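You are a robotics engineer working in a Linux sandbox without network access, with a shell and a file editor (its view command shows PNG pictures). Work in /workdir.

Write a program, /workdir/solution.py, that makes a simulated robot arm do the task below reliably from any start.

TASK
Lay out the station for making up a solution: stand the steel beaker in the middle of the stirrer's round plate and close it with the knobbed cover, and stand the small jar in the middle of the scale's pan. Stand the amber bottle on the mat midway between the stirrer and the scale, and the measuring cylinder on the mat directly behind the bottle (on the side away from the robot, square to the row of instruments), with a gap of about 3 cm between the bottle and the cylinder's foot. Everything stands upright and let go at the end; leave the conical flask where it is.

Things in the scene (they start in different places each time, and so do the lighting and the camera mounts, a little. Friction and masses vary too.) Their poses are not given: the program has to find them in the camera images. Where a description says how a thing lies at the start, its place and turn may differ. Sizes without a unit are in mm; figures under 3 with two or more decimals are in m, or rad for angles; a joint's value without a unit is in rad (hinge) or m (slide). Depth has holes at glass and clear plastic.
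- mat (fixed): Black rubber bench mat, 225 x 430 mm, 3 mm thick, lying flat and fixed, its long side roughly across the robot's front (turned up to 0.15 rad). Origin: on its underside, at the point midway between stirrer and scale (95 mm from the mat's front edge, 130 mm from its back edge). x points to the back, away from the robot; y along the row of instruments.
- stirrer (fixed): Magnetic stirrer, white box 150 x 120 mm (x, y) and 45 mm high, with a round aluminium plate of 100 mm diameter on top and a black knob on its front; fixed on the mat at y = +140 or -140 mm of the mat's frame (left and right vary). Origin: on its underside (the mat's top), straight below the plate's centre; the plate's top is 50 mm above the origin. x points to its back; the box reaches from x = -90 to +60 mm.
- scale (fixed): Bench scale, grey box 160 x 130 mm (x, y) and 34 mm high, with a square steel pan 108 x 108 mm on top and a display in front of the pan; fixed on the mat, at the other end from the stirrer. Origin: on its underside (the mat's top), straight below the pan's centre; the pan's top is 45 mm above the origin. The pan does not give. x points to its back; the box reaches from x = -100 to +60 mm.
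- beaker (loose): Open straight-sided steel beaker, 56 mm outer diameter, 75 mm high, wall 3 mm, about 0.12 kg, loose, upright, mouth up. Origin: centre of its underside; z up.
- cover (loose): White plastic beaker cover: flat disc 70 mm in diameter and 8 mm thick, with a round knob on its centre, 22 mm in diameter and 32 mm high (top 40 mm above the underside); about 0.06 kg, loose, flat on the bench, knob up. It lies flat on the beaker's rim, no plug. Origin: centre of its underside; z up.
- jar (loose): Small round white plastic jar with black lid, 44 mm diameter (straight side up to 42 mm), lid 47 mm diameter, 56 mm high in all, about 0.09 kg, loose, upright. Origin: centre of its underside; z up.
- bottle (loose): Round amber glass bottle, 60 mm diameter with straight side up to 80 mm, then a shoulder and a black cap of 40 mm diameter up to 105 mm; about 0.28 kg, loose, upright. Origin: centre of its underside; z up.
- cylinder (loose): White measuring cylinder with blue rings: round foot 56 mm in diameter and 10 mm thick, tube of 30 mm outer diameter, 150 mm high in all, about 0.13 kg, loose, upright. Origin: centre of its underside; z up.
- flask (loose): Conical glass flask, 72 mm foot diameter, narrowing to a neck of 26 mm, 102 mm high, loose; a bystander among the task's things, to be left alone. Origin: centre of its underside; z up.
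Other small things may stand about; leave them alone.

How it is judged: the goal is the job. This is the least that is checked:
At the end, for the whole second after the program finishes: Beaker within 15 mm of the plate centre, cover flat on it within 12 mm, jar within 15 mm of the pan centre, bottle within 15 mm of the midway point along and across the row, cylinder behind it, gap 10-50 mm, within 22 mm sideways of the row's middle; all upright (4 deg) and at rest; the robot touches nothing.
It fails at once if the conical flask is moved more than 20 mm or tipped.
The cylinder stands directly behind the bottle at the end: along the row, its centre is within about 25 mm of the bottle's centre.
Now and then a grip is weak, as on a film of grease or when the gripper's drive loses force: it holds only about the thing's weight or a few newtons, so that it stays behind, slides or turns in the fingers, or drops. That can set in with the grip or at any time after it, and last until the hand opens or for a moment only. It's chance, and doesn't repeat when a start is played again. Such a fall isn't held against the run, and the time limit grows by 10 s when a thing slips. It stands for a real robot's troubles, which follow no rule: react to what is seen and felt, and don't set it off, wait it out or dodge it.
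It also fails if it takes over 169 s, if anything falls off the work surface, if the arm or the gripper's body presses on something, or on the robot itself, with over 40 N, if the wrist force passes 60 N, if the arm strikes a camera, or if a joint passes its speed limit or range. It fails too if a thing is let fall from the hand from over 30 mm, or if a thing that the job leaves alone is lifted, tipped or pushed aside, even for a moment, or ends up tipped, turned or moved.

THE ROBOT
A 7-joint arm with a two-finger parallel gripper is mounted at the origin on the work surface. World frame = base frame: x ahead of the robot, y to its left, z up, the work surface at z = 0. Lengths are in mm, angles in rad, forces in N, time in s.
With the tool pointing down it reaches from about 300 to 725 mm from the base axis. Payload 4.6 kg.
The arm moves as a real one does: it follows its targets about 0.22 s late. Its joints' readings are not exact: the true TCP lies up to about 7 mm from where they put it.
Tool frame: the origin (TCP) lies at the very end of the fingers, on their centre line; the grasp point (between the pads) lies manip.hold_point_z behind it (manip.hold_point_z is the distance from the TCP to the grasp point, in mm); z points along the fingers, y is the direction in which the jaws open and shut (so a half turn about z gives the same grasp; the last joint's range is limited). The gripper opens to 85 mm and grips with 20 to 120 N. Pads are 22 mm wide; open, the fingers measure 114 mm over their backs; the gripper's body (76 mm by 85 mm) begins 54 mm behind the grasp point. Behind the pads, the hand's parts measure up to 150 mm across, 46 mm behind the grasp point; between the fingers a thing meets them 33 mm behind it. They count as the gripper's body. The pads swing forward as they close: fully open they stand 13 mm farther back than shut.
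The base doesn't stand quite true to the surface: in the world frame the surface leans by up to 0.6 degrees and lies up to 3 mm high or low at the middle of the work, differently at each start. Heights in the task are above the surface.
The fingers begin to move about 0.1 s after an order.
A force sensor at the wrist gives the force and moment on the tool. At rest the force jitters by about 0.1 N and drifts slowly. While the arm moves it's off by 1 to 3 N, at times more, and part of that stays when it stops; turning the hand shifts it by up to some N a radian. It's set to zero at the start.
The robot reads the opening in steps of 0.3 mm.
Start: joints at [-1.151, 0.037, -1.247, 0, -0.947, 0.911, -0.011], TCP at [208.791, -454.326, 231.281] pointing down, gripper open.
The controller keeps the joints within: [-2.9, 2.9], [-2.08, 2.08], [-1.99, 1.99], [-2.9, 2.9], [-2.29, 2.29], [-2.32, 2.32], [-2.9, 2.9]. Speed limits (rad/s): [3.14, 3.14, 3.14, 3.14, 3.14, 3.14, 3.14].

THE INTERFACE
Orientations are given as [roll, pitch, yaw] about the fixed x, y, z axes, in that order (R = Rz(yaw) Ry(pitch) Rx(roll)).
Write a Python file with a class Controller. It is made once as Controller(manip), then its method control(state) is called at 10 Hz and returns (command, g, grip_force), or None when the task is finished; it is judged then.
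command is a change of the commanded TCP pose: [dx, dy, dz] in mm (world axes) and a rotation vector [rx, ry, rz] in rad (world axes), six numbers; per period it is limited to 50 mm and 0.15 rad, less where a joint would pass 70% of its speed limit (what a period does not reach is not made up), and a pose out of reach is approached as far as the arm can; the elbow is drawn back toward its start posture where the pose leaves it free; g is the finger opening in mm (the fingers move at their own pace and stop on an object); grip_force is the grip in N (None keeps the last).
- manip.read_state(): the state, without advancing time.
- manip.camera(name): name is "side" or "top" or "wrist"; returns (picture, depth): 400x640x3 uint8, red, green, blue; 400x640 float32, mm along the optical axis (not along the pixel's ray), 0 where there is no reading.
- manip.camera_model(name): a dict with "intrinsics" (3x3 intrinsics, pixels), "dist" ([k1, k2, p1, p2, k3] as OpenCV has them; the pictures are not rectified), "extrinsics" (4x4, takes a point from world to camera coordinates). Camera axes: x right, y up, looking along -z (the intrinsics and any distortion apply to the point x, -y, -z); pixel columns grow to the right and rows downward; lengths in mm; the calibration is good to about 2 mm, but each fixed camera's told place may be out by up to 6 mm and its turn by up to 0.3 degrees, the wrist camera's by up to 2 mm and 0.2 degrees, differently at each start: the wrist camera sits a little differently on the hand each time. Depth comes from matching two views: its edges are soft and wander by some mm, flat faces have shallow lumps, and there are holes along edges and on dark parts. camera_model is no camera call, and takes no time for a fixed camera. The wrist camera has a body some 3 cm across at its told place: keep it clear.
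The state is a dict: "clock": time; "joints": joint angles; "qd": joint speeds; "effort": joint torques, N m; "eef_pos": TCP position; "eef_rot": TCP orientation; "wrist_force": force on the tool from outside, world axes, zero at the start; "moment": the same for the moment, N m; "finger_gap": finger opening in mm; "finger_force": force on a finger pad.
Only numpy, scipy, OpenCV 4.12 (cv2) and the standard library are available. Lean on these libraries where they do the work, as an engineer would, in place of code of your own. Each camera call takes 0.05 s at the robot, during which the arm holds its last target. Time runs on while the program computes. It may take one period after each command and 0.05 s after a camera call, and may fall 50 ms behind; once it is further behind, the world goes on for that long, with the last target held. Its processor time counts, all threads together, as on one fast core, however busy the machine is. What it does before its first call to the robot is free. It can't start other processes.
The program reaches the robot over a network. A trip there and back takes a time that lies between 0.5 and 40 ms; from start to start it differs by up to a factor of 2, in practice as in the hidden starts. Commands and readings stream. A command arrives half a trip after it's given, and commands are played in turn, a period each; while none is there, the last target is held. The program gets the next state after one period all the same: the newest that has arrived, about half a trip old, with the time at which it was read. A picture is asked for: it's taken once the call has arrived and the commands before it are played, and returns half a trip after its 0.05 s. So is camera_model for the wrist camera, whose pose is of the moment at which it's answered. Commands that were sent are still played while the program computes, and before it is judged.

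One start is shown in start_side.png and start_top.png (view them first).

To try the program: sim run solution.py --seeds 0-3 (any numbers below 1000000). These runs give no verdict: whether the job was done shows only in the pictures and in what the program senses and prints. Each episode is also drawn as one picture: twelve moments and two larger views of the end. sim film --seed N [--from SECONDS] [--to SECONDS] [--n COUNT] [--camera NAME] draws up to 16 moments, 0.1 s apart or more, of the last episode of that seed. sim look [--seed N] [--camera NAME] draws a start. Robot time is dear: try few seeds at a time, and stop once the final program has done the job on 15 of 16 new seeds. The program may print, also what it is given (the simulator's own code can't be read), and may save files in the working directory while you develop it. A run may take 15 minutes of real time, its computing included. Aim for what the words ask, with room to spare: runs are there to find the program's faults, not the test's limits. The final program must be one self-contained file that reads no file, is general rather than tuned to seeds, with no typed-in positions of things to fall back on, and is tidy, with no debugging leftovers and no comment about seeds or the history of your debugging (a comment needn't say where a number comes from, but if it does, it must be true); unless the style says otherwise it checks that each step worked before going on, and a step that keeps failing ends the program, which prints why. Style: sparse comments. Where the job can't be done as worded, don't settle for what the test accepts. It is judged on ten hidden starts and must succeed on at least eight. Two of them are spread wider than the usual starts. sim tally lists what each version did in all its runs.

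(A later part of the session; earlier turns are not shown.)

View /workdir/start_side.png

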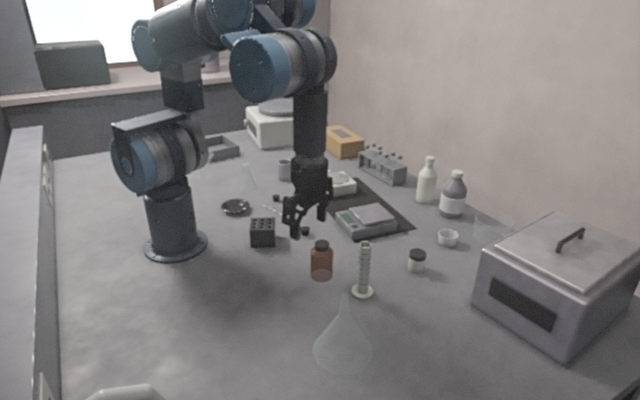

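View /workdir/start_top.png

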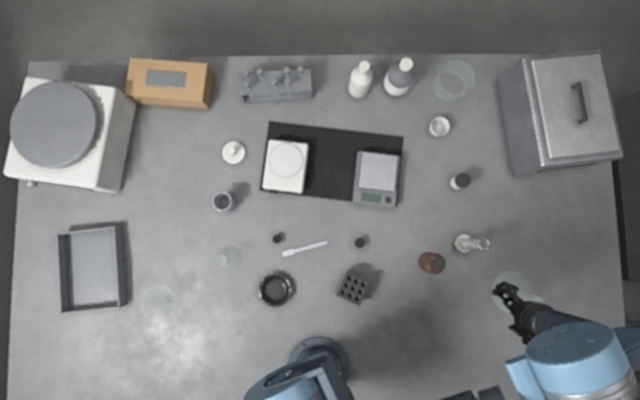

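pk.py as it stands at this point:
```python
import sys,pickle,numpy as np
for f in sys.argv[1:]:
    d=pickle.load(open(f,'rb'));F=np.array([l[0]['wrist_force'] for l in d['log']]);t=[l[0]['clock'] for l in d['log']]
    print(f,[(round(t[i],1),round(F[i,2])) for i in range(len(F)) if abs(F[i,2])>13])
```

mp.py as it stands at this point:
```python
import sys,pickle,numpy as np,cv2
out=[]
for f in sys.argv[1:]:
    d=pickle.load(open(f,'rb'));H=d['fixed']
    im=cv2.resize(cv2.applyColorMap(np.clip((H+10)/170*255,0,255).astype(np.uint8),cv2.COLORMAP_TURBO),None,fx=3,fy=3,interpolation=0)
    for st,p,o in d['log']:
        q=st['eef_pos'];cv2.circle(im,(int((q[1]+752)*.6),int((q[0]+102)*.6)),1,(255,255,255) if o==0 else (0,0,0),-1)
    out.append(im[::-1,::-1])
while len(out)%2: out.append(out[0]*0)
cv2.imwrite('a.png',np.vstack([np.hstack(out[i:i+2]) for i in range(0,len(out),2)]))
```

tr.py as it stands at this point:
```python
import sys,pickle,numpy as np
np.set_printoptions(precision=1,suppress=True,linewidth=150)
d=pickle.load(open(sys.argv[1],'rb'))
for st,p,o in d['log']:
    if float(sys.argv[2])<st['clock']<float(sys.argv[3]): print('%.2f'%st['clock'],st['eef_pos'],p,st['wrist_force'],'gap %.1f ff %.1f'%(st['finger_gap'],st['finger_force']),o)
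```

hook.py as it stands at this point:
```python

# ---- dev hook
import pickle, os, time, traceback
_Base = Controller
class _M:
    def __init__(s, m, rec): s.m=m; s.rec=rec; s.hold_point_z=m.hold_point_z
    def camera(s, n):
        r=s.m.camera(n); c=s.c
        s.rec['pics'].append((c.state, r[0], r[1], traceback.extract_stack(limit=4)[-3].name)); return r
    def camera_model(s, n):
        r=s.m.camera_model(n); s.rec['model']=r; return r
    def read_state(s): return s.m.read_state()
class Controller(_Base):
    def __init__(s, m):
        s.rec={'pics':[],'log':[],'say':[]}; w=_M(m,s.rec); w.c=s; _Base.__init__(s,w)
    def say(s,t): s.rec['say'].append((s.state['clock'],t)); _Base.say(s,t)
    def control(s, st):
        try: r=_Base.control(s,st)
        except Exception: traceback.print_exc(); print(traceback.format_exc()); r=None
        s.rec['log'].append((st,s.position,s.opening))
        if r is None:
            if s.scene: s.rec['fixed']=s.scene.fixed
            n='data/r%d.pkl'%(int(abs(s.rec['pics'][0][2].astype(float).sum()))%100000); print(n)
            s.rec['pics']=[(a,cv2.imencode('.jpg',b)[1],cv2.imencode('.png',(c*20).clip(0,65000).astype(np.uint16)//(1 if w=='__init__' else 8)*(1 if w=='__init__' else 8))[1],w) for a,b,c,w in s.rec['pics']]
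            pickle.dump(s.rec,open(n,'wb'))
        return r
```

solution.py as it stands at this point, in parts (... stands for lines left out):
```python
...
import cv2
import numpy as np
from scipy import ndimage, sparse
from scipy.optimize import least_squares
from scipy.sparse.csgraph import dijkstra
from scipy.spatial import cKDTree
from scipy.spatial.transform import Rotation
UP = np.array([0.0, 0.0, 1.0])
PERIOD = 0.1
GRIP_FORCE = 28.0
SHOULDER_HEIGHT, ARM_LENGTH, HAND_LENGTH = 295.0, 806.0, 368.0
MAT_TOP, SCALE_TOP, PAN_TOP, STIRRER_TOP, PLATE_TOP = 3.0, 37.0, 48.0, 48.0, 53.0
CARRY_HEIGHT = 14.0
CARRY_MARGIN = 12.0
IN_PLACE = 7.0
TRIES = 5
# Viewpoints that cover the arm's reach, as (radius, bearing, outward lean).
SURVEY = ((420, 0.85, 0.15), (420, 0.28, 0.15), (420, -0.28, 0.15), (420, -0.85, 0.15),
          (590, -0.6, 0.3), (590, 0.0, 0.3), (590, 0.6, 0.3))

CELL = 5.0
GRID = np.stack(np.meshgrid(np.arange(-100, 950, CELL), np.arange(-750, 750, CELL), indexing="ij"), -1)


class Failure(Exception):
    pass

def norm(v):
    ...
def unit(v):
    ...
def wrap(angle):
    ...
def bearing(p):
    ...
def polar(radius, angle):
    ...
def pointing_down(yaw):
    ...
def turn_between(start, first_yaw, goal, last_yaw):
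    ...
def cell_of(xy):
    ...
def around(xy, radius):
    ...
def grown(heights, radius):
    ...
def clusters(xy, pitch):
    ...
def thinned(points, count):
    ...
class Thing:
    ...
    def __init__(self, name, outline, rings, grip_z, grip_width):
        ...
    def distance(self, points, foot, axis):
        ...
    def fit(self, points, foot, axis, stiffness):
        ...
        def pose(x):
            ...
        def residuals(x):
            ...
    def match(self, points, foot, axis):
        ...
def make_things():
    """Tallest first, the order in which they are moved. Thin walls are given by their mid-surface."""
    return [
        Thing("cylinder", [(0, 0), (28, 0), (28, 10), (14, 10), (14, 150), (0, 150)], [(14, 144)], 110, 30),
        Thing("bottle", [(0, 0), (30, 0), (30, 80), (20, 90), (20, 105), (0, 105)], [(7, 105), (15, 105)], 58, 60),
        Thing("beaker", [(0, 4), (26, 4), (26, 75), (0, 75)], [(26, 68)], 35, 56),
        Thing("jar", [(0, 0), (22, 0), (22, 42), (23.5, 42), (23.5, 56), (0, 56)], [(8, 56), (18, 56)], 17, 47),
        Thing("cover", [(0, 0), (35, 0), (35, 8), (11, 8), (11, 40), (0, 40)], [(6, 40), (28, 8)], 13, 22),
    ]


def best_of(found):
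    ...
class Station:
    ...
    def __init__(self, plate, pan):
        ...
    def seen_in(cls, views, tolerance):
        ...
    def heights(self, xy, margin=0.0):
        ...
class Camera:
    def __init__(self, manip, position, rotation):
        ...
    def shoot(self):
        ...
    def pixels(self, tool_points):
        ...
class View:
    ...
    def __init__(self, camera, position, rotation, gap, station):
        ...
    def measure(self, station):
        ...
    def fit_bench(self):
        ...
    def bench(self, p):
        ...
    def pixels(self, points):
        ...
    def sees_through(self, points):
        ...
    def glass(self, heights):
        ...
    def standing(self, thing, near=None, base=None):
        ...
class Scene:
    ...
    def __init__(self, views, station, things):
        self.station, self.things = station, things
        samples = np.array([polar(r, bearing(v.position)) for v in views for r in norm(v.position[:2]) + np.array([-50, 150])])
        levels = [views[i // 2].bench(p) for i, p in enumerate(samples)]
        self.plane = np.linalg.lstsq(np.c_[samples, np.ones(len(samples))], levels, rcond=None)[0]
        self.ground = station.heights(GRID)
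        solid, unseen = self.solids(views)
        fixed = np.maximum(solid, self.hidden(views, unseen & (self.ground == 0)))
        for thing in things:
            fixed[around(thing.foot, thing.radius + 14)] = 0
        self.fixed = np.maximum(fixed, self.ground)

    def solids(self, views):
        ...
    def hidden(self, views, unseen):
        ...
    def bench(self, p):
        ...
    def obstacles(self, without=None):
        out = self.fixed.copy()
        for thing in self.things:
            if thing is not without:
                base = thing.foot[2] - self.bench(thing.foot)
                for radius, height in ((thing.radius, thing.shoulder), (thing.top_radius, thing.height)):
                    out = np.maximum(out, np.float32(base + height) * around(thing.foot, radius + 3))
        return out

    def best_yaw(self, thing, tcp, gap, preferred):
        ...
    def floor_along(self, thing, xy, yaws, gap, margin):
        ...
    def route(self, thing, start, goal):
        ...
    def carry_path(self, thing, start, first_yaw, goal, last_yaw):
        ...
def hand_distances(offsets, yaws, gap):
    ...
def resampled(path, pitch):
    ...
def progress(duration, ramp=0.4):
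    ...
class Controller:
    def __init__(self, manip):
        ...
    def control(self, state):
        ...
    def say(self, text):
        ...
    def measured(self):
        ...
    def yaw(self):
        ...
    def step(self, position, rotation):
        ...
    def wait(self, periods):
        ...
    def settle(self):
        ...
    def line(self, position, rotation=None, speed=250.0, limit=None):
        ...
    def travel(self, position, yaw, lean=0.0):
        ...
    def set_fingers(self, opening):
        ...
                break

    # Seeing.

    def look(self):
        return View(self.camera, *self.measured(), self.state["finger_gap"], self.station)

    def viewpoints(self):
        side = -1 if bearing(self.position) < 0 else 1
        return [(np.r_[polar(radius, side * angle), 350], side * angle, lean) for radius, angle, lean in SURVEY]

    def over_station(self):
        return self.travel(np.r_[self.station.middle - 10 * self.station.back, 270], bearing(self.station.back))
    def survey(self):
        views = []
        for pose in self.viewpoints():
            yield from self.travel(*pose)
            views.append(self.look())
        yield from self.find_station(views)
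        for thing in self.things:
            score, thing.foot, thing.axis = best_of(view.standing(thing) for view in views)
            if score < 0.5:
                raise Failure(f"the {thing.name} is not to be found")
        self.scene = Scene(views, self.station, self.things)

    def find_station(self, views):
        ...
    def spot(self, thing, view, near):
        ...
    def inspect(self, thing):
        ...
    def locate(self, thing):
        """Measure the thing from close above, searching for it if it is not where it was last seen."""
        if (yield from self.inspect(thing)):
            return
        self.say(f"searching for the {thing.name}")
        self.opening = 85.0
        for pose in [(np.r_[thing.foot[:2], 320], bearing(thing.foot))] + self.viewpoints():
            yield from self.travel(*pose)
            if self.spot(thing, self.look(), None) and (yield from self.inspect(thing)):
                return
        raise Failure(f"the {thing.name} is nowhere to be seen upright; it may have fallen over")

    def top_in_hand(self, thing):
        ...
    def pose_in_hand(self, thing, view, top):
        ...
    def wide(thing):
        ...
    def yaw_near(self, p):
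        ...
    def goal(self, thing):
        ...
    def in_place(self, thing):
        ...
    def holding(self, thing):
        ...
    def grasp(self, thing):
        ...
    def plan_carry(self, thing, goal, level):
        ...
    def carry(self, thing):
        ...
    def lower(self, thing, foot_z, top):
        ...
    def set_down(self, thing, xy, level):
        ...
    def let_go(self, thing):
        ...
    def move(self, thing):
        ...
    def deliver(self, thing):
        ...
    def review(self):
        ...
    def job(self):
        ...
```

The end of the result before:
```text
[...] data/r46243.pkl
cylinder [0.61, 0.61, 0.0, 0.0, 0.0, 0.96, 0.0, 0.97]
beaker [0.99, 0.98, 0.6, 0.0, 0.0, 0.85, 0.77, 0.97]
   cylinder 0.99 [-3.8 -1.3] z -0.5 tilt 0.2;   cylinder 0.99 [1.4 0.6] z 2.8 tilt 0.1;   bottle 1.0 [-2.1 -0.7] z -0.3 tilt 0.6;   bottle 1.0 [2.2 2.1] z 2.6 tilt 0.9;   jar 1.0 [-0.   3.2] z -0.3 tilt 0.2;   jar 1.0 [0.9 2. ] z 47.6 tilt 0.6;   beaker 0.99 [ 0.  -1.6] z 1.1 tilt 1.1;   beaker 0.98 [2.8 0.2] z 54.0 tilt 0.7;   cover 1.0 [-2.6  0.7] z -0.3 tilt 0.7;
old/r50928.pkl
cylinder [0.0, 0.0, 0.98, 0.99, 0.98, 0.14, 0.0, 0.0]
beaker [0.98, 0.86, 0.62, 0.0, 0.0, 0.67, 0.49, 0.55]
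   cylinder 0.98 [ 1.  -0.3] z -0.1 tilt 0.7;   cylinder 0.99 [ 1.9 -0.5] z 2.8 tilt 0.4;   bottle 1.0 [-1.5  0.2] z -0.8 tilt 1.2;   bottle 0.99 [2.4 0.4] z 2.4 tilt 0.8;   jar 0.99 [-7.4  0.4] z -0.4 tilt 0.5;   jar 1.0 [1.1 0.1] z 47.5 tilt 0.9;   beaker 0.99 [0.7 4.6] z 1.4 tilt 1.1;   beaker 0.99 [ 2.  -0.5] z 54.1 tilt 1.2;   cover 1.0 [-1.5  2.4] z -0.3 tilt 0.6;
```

```bash
cd /workdir; python3 - <<'E'
s=open('solution.py').read()
def between(a,b,new):
    global s
    i=s.index(a); j=s.index(b,i); s=s[:i]+new+s[j:]
def rep(a,b):
    global s
    assert a in s,a
    s=s.replace(a,b)
rep("[(0, 4), (26, 4),","[(0, 5), (26, 5),")
rep("(590, 0.6, 0.3))\n","(590, 0.6, 0.3))\nSPARE_VIEWS = ((330, -0.55, 0.0), (560, -1.05, 0.15), (330, 0.55, 0.0), (560, 1.05, 0.15))\n")
rep("def viewpoints(self):","def viewpoints(self, table):");rep("lean in SURVEY]","lean in table]")
rep("for pose in self.viewpoints():","for pose in self.viewpoints(SURVEY):");rep("+ self.viewpoints():","+ self.viewpoints(SURVEY):")
rep('''        for thing in self.things:
            score, thing.foot, thing.axis = best_of(view.standing(thing) for view in views)
''','''        spare = self.viewpoints(SPARE_VIEWS)
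        for thing in self.things:
            found = [view.standing(thing) for view in views]
            while best_of(found)[0] < 0.7 and spare:
                yield from self.travel(*spare.pop(0))
                views.append(self.look())
                found.append(views[-1].standing(thing))
            score, thing.foot, thing.axis = best_of(found)
''')
open('solution.py','w').write(s)
s=open('hook.py').read()
s=s.replace("if w=='__init__' else 8)*(1 if w=='__init__' else 8))[1],w)","if w=='__init__' else 20)*(1 if w=='__init__' else 20))[1],w)").replace("(a,cv2.imencode('.jpg',b)[1],","(a,cv2.imencode('.jpg',b,[1,60])[1],")
open('hook.py','w').write(s)
E
rm old/*; mv data/r* old/; cat solution.py hook.py > dev.py; sim run dev.py --seeds 14-19 | grep -v -e ' at \[' -e drawn; python3 pk.py data/r*; python3 mp.py data/r*
```

View /workdir/a.png

```text
seed 14: ran (116.8 s, 2.12 s of it while the program computed)
  peaks (forces smoothed over 0.04 s; joint_speed as a share of its limit): {'wrist_N': 23.3, 'joint_speed': 0.24}
  printed:
      21.5 s  the grip on the cylinder is weak
      40.9 s  the cylinder is in place, 1.5 mm off
      50.2 s  the grip on the bottle is weak
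      66.8 s  the bottle is in place, 0.7 mm off
      80.6 s  the beaker is in place, 1.6 mm off
      95.8 s  the jar is in place, 1.4 mm off
     112.6 s  the cover is in place, 1.4 mm off
     114.2 s  the station is laid out
    data/r34568.pkl
seed 15: ran (105.34 s, 2.49 s of it while the program computed)
  peaks (forces smoothed over 0.04 s; joint_speed as a share of its limit): {'wrist_N': 18.26, 'joint_speed': 0.24}
  printed:
      34.8 s  the cylinder is in place, 0.3 mm off
      51.3 s  the bottle is in place, 1.6 mm off
      67.7 s  the beaker is in place, 0.9 mm off
      84.1 s  the jar is in place, 0.8 mm off
     100.7 s  the cover is in place, 0.5 mm off
     102.3 s  the station is laid out
    data/r711.pkl
seed 16: ran (102.97 s, 2.42 s of it while the program computed)
  peaks (forces smoothed over 0.04 s; joint_speed as a share of its limit): {'wrist_N': 23.56, 'joint_speed': 0.24}
  printed:
      33.1 s  the cylinder is in place, 0.9 mm off
      48.7 s  the bottle is in place, 1.3 mm off
      64.0 s  the beaker is in place, 1.7 mm off
      79.2 s  the jar is in place, 1.6 mm off
      98.6 s  the cover is in place, 1.6 mm off
     100.2 s  the station is laid out
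    data/r53825.pkl
seed 17: ran (100.98 s, 2.03 s of it while the program computed)
  peaks (forces smoothed over 0.04 s; joint_speed as a share of its limit): {'wrist_N': 23.9, 'joint_speed': 0.31}
  printed:
      32.0 s  the cylinder is in place, 1.3 mm off
      46.7 s  the bottle is in place, 0.4 mm off
      62.6 s  the beaker is in place, 1.7 mm off
      79.8 s  the jar is in place, 1.4 mm off
      96.7 s  the cover is in place, 1.7 mm off
      98.2 s  the station is laid out
    data/r74247.pkl
seed 18: ran (104.47 s, 2.28 s of it while the program computed)
  peaks (forces smoothed over 0.04 s; joint_speed as a share of its limit): {'wrist_N': 21.68, 'joint_speed': 0.24}
  printed:
      34.1 s  the cylinder is in place, 1.3 mm off
      53.4 s  the bottle is in place, 0.4 mm off
      68.2 s  the beaker is in place, 1.8 mm off
      84.3 s  the jar is in place, 1.6 mm off
     100.1 s  the cover is in place, 0.9 mm off
     101.7 s  the station is laid out
    data/r41893.pkl
seed 19: ran (104.77 s, 2.56 s of it while the program computed)
  peaks (forces smoothed over 0.04 s; joint_speed as a share of its limit): {'wrist_N': 21.04, 'joint_speed': 0.24}
  printed:
      31.3 s  the cylinder is in place, 0.8 mm off
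      48.2 s  the bottle is in place, 0.9 mm off
      64.7 s  the beaker is in place, 1.5 mm off
      82.3 s  the jar is in place, 1.4 mm off
     100.2 s  the cover is in place, 1.5 mm off
     101.8 s  the station is laid out
    data/r41566.pkl
6 run
data/r34568.pkl [(20.7, 14), (38.4, 14), (45.8, 20), (45.9, 20), (46.0, 20), (46.1, 20), (46.2, 20), (53.0, 19), (53.1, 17), (58.0, 22), (58.1, 22), (58.2, 20), (58.3, 19), (58.5, 19), (64.3, 18), (64.4, 17), (71.1, 19), (71.2, 19), (71.3, 19), (71.4, 19), (71.6, 19), (85.4, 17), (85.5, 16), (85.6, 17), (85.7, 17), (85.8, 16), (93.2, 14), (93.3, 14), (101.1, 16), (101.2, 16), (101.3, 16), (101.4, 16), (101.6, 17), (110.1, 15), (110.2, 23), (110.3, 20)]
data/r41566.pkl [(28.8, 21), (28.9, 14), (36.2, 19), (36.3, 19), (36.4, 19), (36.5, 19), (36.7, 19), (45.6, 16), (45.7, 14), (52.5, 17), (52.6, 17), (52.7, 17), (52.8, 17), (53.0, 17), (68.9, 15), (69.0, 15), (69.1, 13), (87.1, 16), (87.2, 14), (97.7, 19), (97.8, 17)]
data/r41893.pkl [(21.2, 14), (21.3, 15), (21.4, 14), (21.5, 14), (21.6, 14), (31.5, 14), (31.6, 14), (38.5, 16), (38.6, 13), (57.9, 21), (58.0, 21), (58.1, 21), (58.2, 21), (58.3, 21), (65.7, 18), (65.8, 18), (73.4, 16), (73.5, 16), (73.6, 16), (73.7, 17), (73.9, 17), (81.8, 16), (81.9, 15), (88.9, 19), (89.0, 19), (89.1, 19), (89.2, 18), (89.4, 15), (97.6, 22), (97.7, 20)]
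data/r53825.pkl [(20.7, 14), (37.7, 23), (37.8, 22), (37.9, 21), (38.0, 20), (38.2, 18), (46.2, 18), (46.3, 17), (53.5, 15), (53.6, 16), (53.7, 14), (61.5, 15), (61.6, 15), (68.8, 18), (68.9, 18), (69.0, 18), (69.1, 17), (69.2, 14), (76.8, 15), (76.8, 15), (83.5, 15), (83.6, 16), (83.7, 14), (96.1, 14)]
data/r711.pkl [(20.7, 17), (20.8, 16), (20.9, 15), (21.0, 13), (39.1, 14), (48.7, 17), (48.8, 15), (55.5, 18), (55.6, 18), (55.7, 16), (55.8, 15), (56.0, 13), (71.7, 16), (71.8, 17), (71.9, 17), (72.0, 17), (81.5, 15), (81.6, 14), (89.0, 17), (89.1, 15)]
data/r74247.pkl [(20.1, 16), (20.2, 16), (20.3, 16), (20.4, 17), (20.6, 16), (36.5, 23), (36.6, 22), (36.7, 22), (36.8, 23), (37.0, 22), (44.1, 18), (44.2, 18), (51.4, 22), (51.5, 23), (51.6, 20), (51.7, 18), (51.9, 16), (60.1, 17), (60.2, 15), (66.7, 15), (66.8, 16), (66.9, 17), (67.0, 15), (77.3, 15), (83.6, 15), (83.7, 16), (83.8, 15), (83.9, 13), (94.2, 16), (94.3, 24), (94.4, 16)]
```

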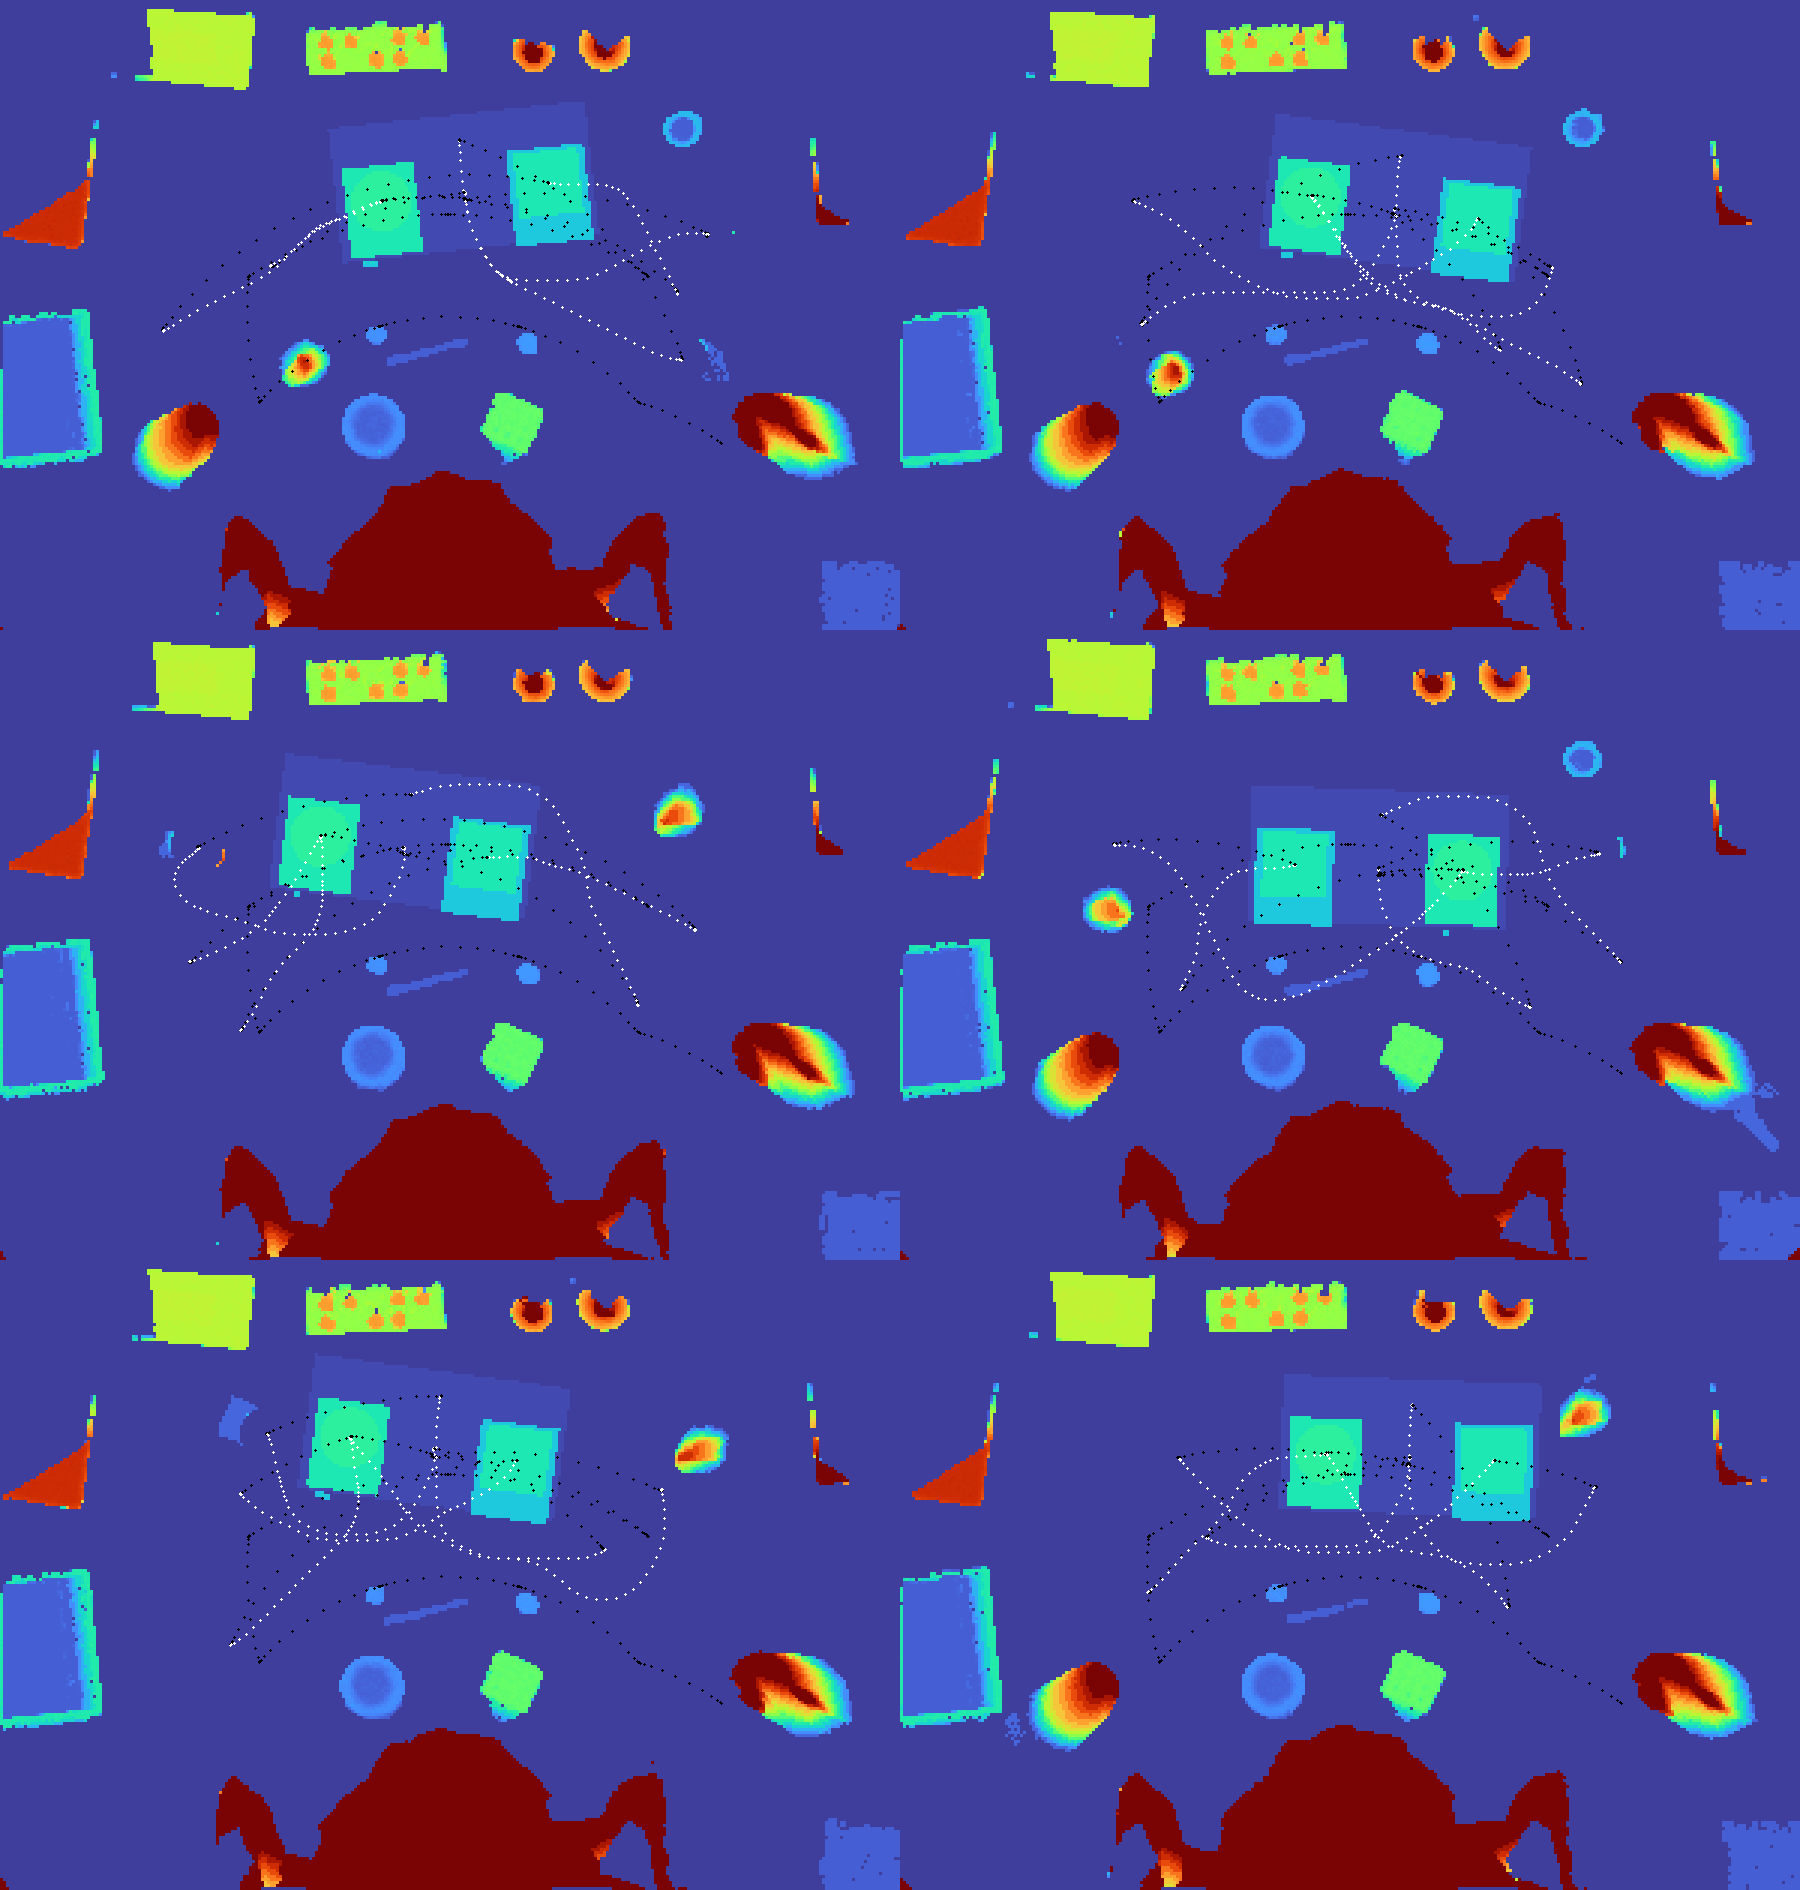

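```bash
cd /workdir; python3 tr.py data/r34568.pkl 20.3 24.2; python3 tr.py data/r34568.pkl 49.3 53.5; sim film --seed 14 --from 49.6 --to 54 --n 12 --camera wrist
```

```text
20.32 [ 556.2 -431.8  121. ] [ 556.  -431.5  116. ] [ 0.4 -0.1 -0.4] gap 56.1 ff 0.0 34
20.43 [ 556.1 -431.8  118.4] [ 556.  -431.5  116. ] [-0.  -0.  -0.1] gap 42.7 ff 0.0 31
20.52 [ 556.1 -431.8  117.3] [ 556.  -431.5  116. ] [ 0.   0.1 -0.1] gap 33.9 ff 0.0 28
20.62 [ 556.1 -431.7  116.8] [ 556.  -431.5  116. ] [0.6 0.3 0.7] gap 31.0 ff 0.3 25
20.73 [ 556.3 -431.7  116.8] [ 556.  -431.5  116. ] [ 0.8  2.6 14. ] gap 29.9 ff 26.9 0.0
20.82 [ 556.3 -431.7  116.8] [ 556.  -431.5  116. ] [ 1.   1.9 11.9] gap 29.9 ff 26.8 0.0
20.93 [ 556.  -431.5  116.1] [ 556.  -431.5  116. ] [ 0.6 -0.1  2. ] gap 28.6 ff 21.5 0.0
21.02 [ 555.8 -431.3  115.7] [ 556.  -431.5  118.3] [ 0.4 -0.2  0.9] gap 28.6 ff 10.9 0.0
21.18 [ 555.8 -431.4  115.8] [ 556.  -431.5  123. ] [ 0.1  0.  -1.1] gap 28.6 ff 10.7 0.0
21.32 [ 556.4 -431.8  117.3] [ 556.  -431.5  127.8] [ 0.6 -0.1 -1.4] gap 28.6 ff 10.7 0.0
21.48 [ 556.3 -431.7  120.8] [ 556.  -431.5  127.8] [-0.1 -0.1 -1.3] gap 28.6 ff 10.0 0.0
21.62 [ 556.2 -431.7  125. ] [ 556.  -431.5  127.8] [ 0.   0.1 -1. ] gap 28.6 ff 8.7 0.0
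21.73 [ 556.2 -431.6  126.6] [ 556.  -431.5  127.8] [ 0.3 -0.1 -0.8] gap 28.6 ff 9.4 0.0
21.82 [ 556.1 -431.6  127.3] [ 556.  -431.5  127.8] [ 0.2 -0.2 -1.2] gap 28.6 ff 10.8 0.0
21.93 [ 556.1 -431.6  127.6] [ 556.  -431.5  127.8] [ 0.5 -0.  -1.1] gap 28.6 ff 10.8 0.0
22.02 [ 556.1 -431.6  127.8] [ 555.7 -431.2  127.8] [ 0.4  0.2 -1.1] gap 28.6 ff 10.8 0.0
22.23 [ 556.  -431.6  128. ] [ 555.  -430.8  127.8] [ 0.4  0.1 -0.7] gap 28.6 ff 10.8 0.0
22.33 [ 555.8 -431.5  128.1] [ 554.3 -430.3  127.8] [ 0.6 -0.3 -1. ] gap 28.6 ff 10.8 0.0
22.43 [ 555.7 -431.4  128.5] [ 553.9 -430.1  127.8] [ 0.3  0.2 -1. ] gap 28.6 ff 10.8 0.0
22.53 [ 555.2 -431.1  128.5] [ 553.9 -430.1  127. ] [0.8 0.  0.5] gap 28.6 ff 10.9 0.0
22.63 [ 554.7 -430.7  128.4] [ 553.9 -430.1  126.2] [ 0.7 -0.3  1. ] gap 28.6 ff 11.0 0.0
22.73 [ 554.3 -430.5  128. ] [ 553.9 -430.1  125.4] [ 0.7 -0.1  0.7] gap 28.6 ff 11.2 0.0
22.83 [ 554.1 -430.3  127.4] [ 553.9 -430.1  124.6] [ 0.8 -0.2  1. ] gap 28.6 ff 11.4 0.0
22.93 [ 554.  -430.3  126.6] [ 553.9 -430.1  123.8] [ 0.7 -0.   1. ] gap 28.6 ff 11.7 0.0
23.03 [ 554.  -430.3  125.8] [ 553.9 -430.1  123. ] [0.7 0.1 1.2] gap 28.6 ff 12.0 0.0
23.13 [ 554.  -430.2  125. ] [ 553.9 -430.1  122.2] [0.2 0.5 1.1] gap 28.6 ff 12.3 0.0
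23.23 [ 554.  -430.3  124.3] [ 553.9 -430.1  121.4] [0.3 0.3 1.1] gap 28.6 ff 12.5 0.0
23.33 [ 554.  -430.3  123.6] [ 553.9 -430.1  120.6] [0.3 0.3 1.3] gap 28.6 ff 10.9 0.0
23.43 [ 554.  -430.3  122.9] [ 553.9 -430.1  120.6] [0.  0.2 1. ] gap 28.6 ff 10.8 46.0
23.53 [ 554.  -430.3  122.2] [ 553.9 -430.1  120.6] [0.7 0.4 1.1] gap 28.6 ff 10.8 46.0
23.63 [ 553.9 -430.3  121.5] [ 553.9 -430.1  120.6] [0.3 0.1 0.1] gap 41.9 ff 0.0 46.0
23.73 [ 553.9 -430.3  121.1] [ 553.9 -430.1  120.6] [ 0.4 -0.1 -0.1] gap 45.9 ff 0.0 46.0
23.83 [ 553.9 -430.3  121. ] [ 553.9 -430.1  123.4] [ 0.2  0.  -0.1] gap 45.9 ff 0.0 46.0
23.93 [ 553.8 -430.2  120.8] [ 553.9 -430.1  128.9] [ 0.3 -0.   0.3] gap 45.9 ff 0.0 46.0
24.03 [ 553.9 -430.2  121.2] [ 553.9 -430.1  137.1] [ 0.2 -0.3 -0.5] gap 45.9 ff 0.0 46.0
24.13 [ 553.8 -430.1  124.1] [ 553.9 -430.1  148.1] [ 0.3  0.1 -1. ] gap 45.9 ff 0.0 46.0
49.43 [ 443.  -174.    75.9] [ 462.6 -134.8   75.9] [ 0.7  0.4 -2.3] gap 59.0 ff 30.6 0.0
49.58 [ 450.8 -159.    76. ] [ 470.1 -119.7   75.9] [ 0.7  0.1 -2.7] gap 59.0 ff 30.6 0.0
49.73 [ 458.4 -143.9   76.1] [ 477.8 -104.7   76. ] [ 0.5 -0.1 -2.7] gap 59.0 ff 30.6 0.0
49.89 [ 466.3 -128.2   76.2] [486.1 -89.9  76. ] [ 0.1 -0.6 -2.2] gap 59.0 ff 30.6 0.0
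50.04 [ 473.7 -113.6   76.2] [496.4 -76.7  76.1] [ 0.8 -0.9 -1.7] gap 59.0 ff 30.6 0.0
50.19 [481.6 -98.9  76.2] [ 477.8 -104.7   76.1] [ 0.5 -0.3 -2.1] gap 58.5 ff 36.0 0.0
50.34 [490.5 -86.1  76.3] [ 477.8 -104.7   76.1] [ 2.   1.5 -2.9] gap 58.5 ff 36.0 0.0
50.44 [488.4 -90.1  76.7] [ 477.8 -104.7   76.1] [ 0.9 -0.6 -2.6] gap 58.5 ff 36.0 0.0
50.54 [482.7 -97.8  76.6] [ 477.8 -104.7   76.1] [ 0.6 -0.  -2.5] gap 58.5 ff 36.0 0.0
50.64 [ 480.  -102.1   76.6] [ 477.8 -104.7   76.1] [ 0.4 -0.  -2. ] gap 58.5 ff 36.0 0.0
50.74 [ 478.8 -103.8   76.5] [ 477.8 -104.7   76.1] [ 0.2  0.1 -2.6] gap 58.5 ff 36.0 0.0
50.84 [ 478.3 -104.5   76.4] [ 477.8 -104.7   76.1] [ 0.4 -0.1 -2.7] gap 58.5 ff 36.0 0.0
50.94 [ 478.  -104.7   76.4] [ 477.7 -104.6   76.1] [ 0.6  0.  -2.7] gap 58.5 ff 36.0 0.0
51.14 [ 477.9 -104.8   76.3] [ 477.4 -104.5   76.2] [ 0.5  0.2 -2.5] gap 58.5 ff 36.0 0.0
51.24 [ 477.8 -104.8   76.4] [ 477.2 -104.4   76.3] [ 0.5  0.1 -2.8] gap 58.5 ff 36.0 0.0
51.34 [ 477.7 -104.8   76.4] [ 477.1 -104.3   76.4] [ 0.7  0.1 -2.6] gap 58.5 ff 36.0 0.0
51.44 [ 477.5 -104.7   76.5] [ 477.1 -104.3   75.6] [ 0.3 -0.3 -2.7] gap 58.5 ff 36.0 0.0
51.54 [ 477.3 -104.7   76.5] [ 477.1 -104.3   74.8] [ 0.6  0.2 -2.5] gap 58.5 ff 36.0 0.0
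51.64 [ 477.2 -104.7   76.3] [ 477.1 -104.3   74. ] [ 0.5 -0.  -2.6] gap 58.5 ff 36.0 0.0
51.74 [ 477.  -104.6   75.8] [ 477.1 -104.3   73.2] [ 0.6 -0.1 -2.7] gap 58.5 ff 36.0 0.0
51.84 [ 476.9 -104.6   75.3] [ 477.1 -104.3   72.4] [ 0.8 -0.2 -2.6] gap 58.5 ff 36.0 0.0
51.94 [ 476.8 -104.6   74.6] [ 477.1 -104.3   71.6] [ 0.2 -0.1 -2.8] gap 58.5 ff 36.0 0.0
52.04 [ 477.  -104.6   73.7] [ 477.1 -104.3   70.8] [ 0.6 -0.1 -2.4] gap 58.5 ff 36.0 0.0
52.14 [ 477.  -104.6   72.8] [ 477.1 -104.3   70. ] [ 0.1 -0.3 -2.7] gap 58.5 ff 36.0 0.0
52.24 [ 477.  -104.6   72. ] [ 477.1 -104.3   69.2] [ 0.3 -0.1 -2.3] gap 58.5 ff 36.0 0.0
52.34 [ 477.1 -104.6   71.1] [ 477.1 -104.3   68.4] [ 0.4  0.1 -2.2] gap 58.5 ff 36.0 0.0
52.44 [ 477.1 -104.6   70.3] [ 477.1 -104.3   67.6] [ 0.3 -0.1 -2.2] gap 58.5 ff 36.0 0.0
52.54 [ 477.1 -104.6   69.5] [ 477.1 -104.3   66.8] [ 0.2 -0.2 -2.2] gap 58.5 ff 36.0 0.0
52.64 [ 477.1 -104.6   68.7] [ 477.1 -104.3   66. ] [ 0.6  0.3 -2.4] gap 58.5 ff 36.0 0.0
52.74 [ 477.1 -104.7   67.9] [ 477.1 -104.3   65.2] [ 0.2  0.1 -2.3] gap 58.5 ff 36.0 0.0
52.84 [ 477.1 -104.6   67.1] [ 477.1 -104.3   64.4] [ 0.3 -0.2 -2.6] gap 58.5 ff 36.0 0.0
52.94 [ 477.4 -104.7   66.9] [ 477.4 -104.7   67.4] [-1.8  1.2 12. ] gap 58.5 ff 37.4 0.0
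53.04 [ 477.8 -104.8   66.8] [ 477.4 -104.7   67.4] [-2.6  1.4 18.7] gap 58.5 ff 38.0 76.0
53.14 [ 477.9 -104.8   66.8] [ 477.4 -104.7   67.4] [-3.   0.9 16.6] gap 58.5 ff 37.8 76.0
53.24 [ 477.8 -104.8   66.5] [ 477.4 -104.7   67.4] [ 0.5 -0.1  0. ] gap 71.3 ff 0.0 76.0
53.34 [ 477.6 -104.7   66.8] [ 477.4 -104.7   67.4] [ 0.2  0.  -0. ] gap 76.1 ff 0.0 76.0
53.44 [ 477.7 -104.8   67.1] [ 477.4 -104.7   70.5] [ 0.3 -0.2 -0.3] gap 76.1 ff 0.0 76.0
picture: /workdir/pics/part_0_14.png
```

```bash
cd /workdir; python3 - <<'E'
s=open('solution.py').read()
a='''            fixed[around(thing.foot, thing.radius + 14)] = 0
'''
assert a in s
s=s.replace(a,a+'''            # Patches that lie wholly beside the thing are its own blurred edge or shadow.
            labels = ndimage.label(fixed > 0)[0]
            fixed[~np.isin(labels, labels[~around(thing.foot, thing.radius + 32)])] = 0
''')
open('solution.py','w').write(s)
E
cat > inj.py <<'E'

_B2=Controller
class Controller(_B2):
    inj=None; done=None; left=0
    def plan_carry(s,thing,goal,level):
        p=_B2.plan_carry(s,thing,goal,level)
        if s.done is None: s.done=set(); s.rng=np.random.default_rng(int(abs(thing.foot[0])))
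        if thing.name not in s.done and thing.name in WHICH:
            s.done.add(thing.name); n=len(p)
            k=n//2 if thing.name in('cylinder','bottle') else n-int(s.rng.integers(3,17))
            s.inj=[k,thing]
        return p
    def control(s,st):
        r=_B2.control(s,st)
        if r is not None and s.inj:
            s.inj[0]-=1
            if s.inj[0]<0:
                if s.inj[0]==-1: print('INJECT',s.inj[1].name,round(st['clock'],1),np.round(st['eef_pos']-[0,0,s.inj[1].grip_z]),np.round(s.goal(s.inj[1])[0]))
                r=(r[0],max(r[1],s.inj[1].grip_width+1.0),r[2])
                if s.inj[0]<-4: s.inj=None
        return r
E
mv data/r* old/; (cat solution.py hook.py; echo "WHICH=('cylinder','beaker','jar','cover')"; cat inj.py) > dev.py; sim run dev.py --seeds 20-23
```

```text
seed 20: ran (135.67 s, 2.79 s of it while the program computed)
  peaks (forces smoothed over 0.04 s; joint_speed as a share of its limit): {'wrist_N': 22.85, 'joint_speed': 0.31}
  printed:
    INJECT cylinder 23.9 [357.  65.  26.] [637. -38.]
      24.1 s  the grip on the cylinder is weak
      40.0 s  the cylinder is in place, 0.7 mm off
      56.1 s  the bottle is in place, 0.8 mm off
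      60.8 s  the grip on the beaker is weak
    INJECT beaker 61.5 [561. 253.   7.] [547. 100.]
      76.1 s  the beaker is in place, 1.9 mm off
    INJECT jar 86.1 [440. -59.  29.] [ 551. -179.]
      86.4 s  the grip on the jar is weak
      87.2 s  the jar is lost from the hand
      90.1 s  searching for the jar
     105.0 s  the jar is in place, 1.4 mm off
    INJECT cover 114.5 [451.  -8.  61.] [549. 100.]
     114.8 s  the grip on the cover is weak
     115.6 s  the cover is lost from the hand
     118.2 s  searching for the cover
     132.6 s  giving up: the cover is nowhere to be seen upright; it may have fallen over
    data/r96462.pkl
seed 21: ran (140.79 s, 2.72 s of it while the program computed)
  peaks (forces smoothed over 0.04 s; joint_speed as a share of its limit): {'wrist_N': 23.27, 'joint_speed': 0.24}
  printed:
    INJECT cylinder 24.2 [ 447. -252.   24.] [701. -94.]
      24.5 s  the grip on the cylinder is weak
      41.8 s  the cylinder is in place, 2.0 mm off
      59.6 s  the bottle is in place, 1.6 mm off
    INJECT beaker 67.6 [468. -86.  21.] [631.  55.]
      67.9 s  the grip on the beaker is weak
      83.8 s  the beaker is in place, 2.2 mm off
    INJECT jar 94.2 [485. -88.  23.] [ 597. -222.]
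      94.5 s  the grip on the jar is weak
     110.7 s  the jar is in place, 1.3 mm off
     115.8 s  the grip on the cover is weak
    INJECT cover 117.2 [525. 295.   6.] [633.  55.]
     122.1 s  the beaker is in place, 1.7 mm off
     136.3 s  the cover is in place, 1.3 mm off
     137.9 s  the station is laid out
    data/r13010.pkl
seed 22: ran (157.17 s, 3.27 s of it while the program computed)
  peaks (forces smoothed over 0.04 s; joint_speed as a share of its limit): {'wrist_N': 57.01, 'joint_speed': 0.44}
  printed:
      22.5 s  the grip on the cylinder is weak
    INJECT cylinder 24.0 [ 362. -270.   14.] [723.  38.]
      41.8 s  the cylinder is in place, 1.3 mm off
      57.9 s  the bottle is in place, 1.3 mm off
    INJECT beaker 66.5 [507.  31.  18.] [627. 173.]
      66.8 s  the grip on the beaker is weak
      83.2 s  the beaker is in place, 1.7 mm off
    INJECT jar 93.5 [591. -61.  64.] [ 642. -106.]
      93.8 s  the grip on the jar is weak
     108.5 s  the jar is in place, 1.1 mm off
    INJECT cover 119.3 [580. 114. 129.] [629. 173.]
     119.6 s  the grip on the cover is weak
     123.2 s  searching for the cover
     128.4 s  the beaker is in place, 1.6 mm off
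     132.7 s  the grip on the cover is weak
     139.2 s  the beaker is in place, 1.9 mm off
     152.4 s  the cover is in place, 1.2 mm off
     153.9 s  the station is laid out
    data/r91119.pkl
seed 23: ran (150.52 s, 2.74 s of it while the program computed)
  peaks (forces smoothed over 0.04 s; joint_speed as a share of its limit): {'wrist_N': 24.23, 'joint_speed': 0.42}
  printed:
    INJECT cylinder 23.6 [699. 148.  24.] [ 680. -114.]
      23.9 s  the grip on the cylinder is weak
      40.0 s  the cylinder is in place, 0.9 mm off
      44.8 s  the grip on the bottle is weak
      61.7 s  the bottle is in place, 1.1 mm off
    INJECT beaker 67.7 [ 408. -364.   24.] [ 577. -243.]
      68.0 s  the grip on the beaker is weak
      85.8 s  the beaker is in place, 1.6 mm off
    INJECT jar 97.1 [600.  85.  71.] [607.  35.]
      97.4 s  the grip on the jar is weak
     112.3 s  the jar is in place, 0.8 mm off
    INJECT cover 124.0 [ 529. -199.  149.] [ 578. -244.]
     124.4 s  the grip on the cover is weak
     127.8 s  searching for the cover
     132.6 s  the beaker is in place, 4.2 mm off
     146.1 s  the cover is in place, 1.0 mm off
     147.7 s  the station is laid out
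    data/r1030.pkl
seed 20 drawn, picture: /workdir/pics/film_31_20.png
seed 21 drawn, picture: /workdir/pics/film_31_21.png
seed 22 drawn, picture: /workdir/pics/film_31_22.png
seed 23 drawn, picture: /workdir/pics/film_31_23.png
4 run
```

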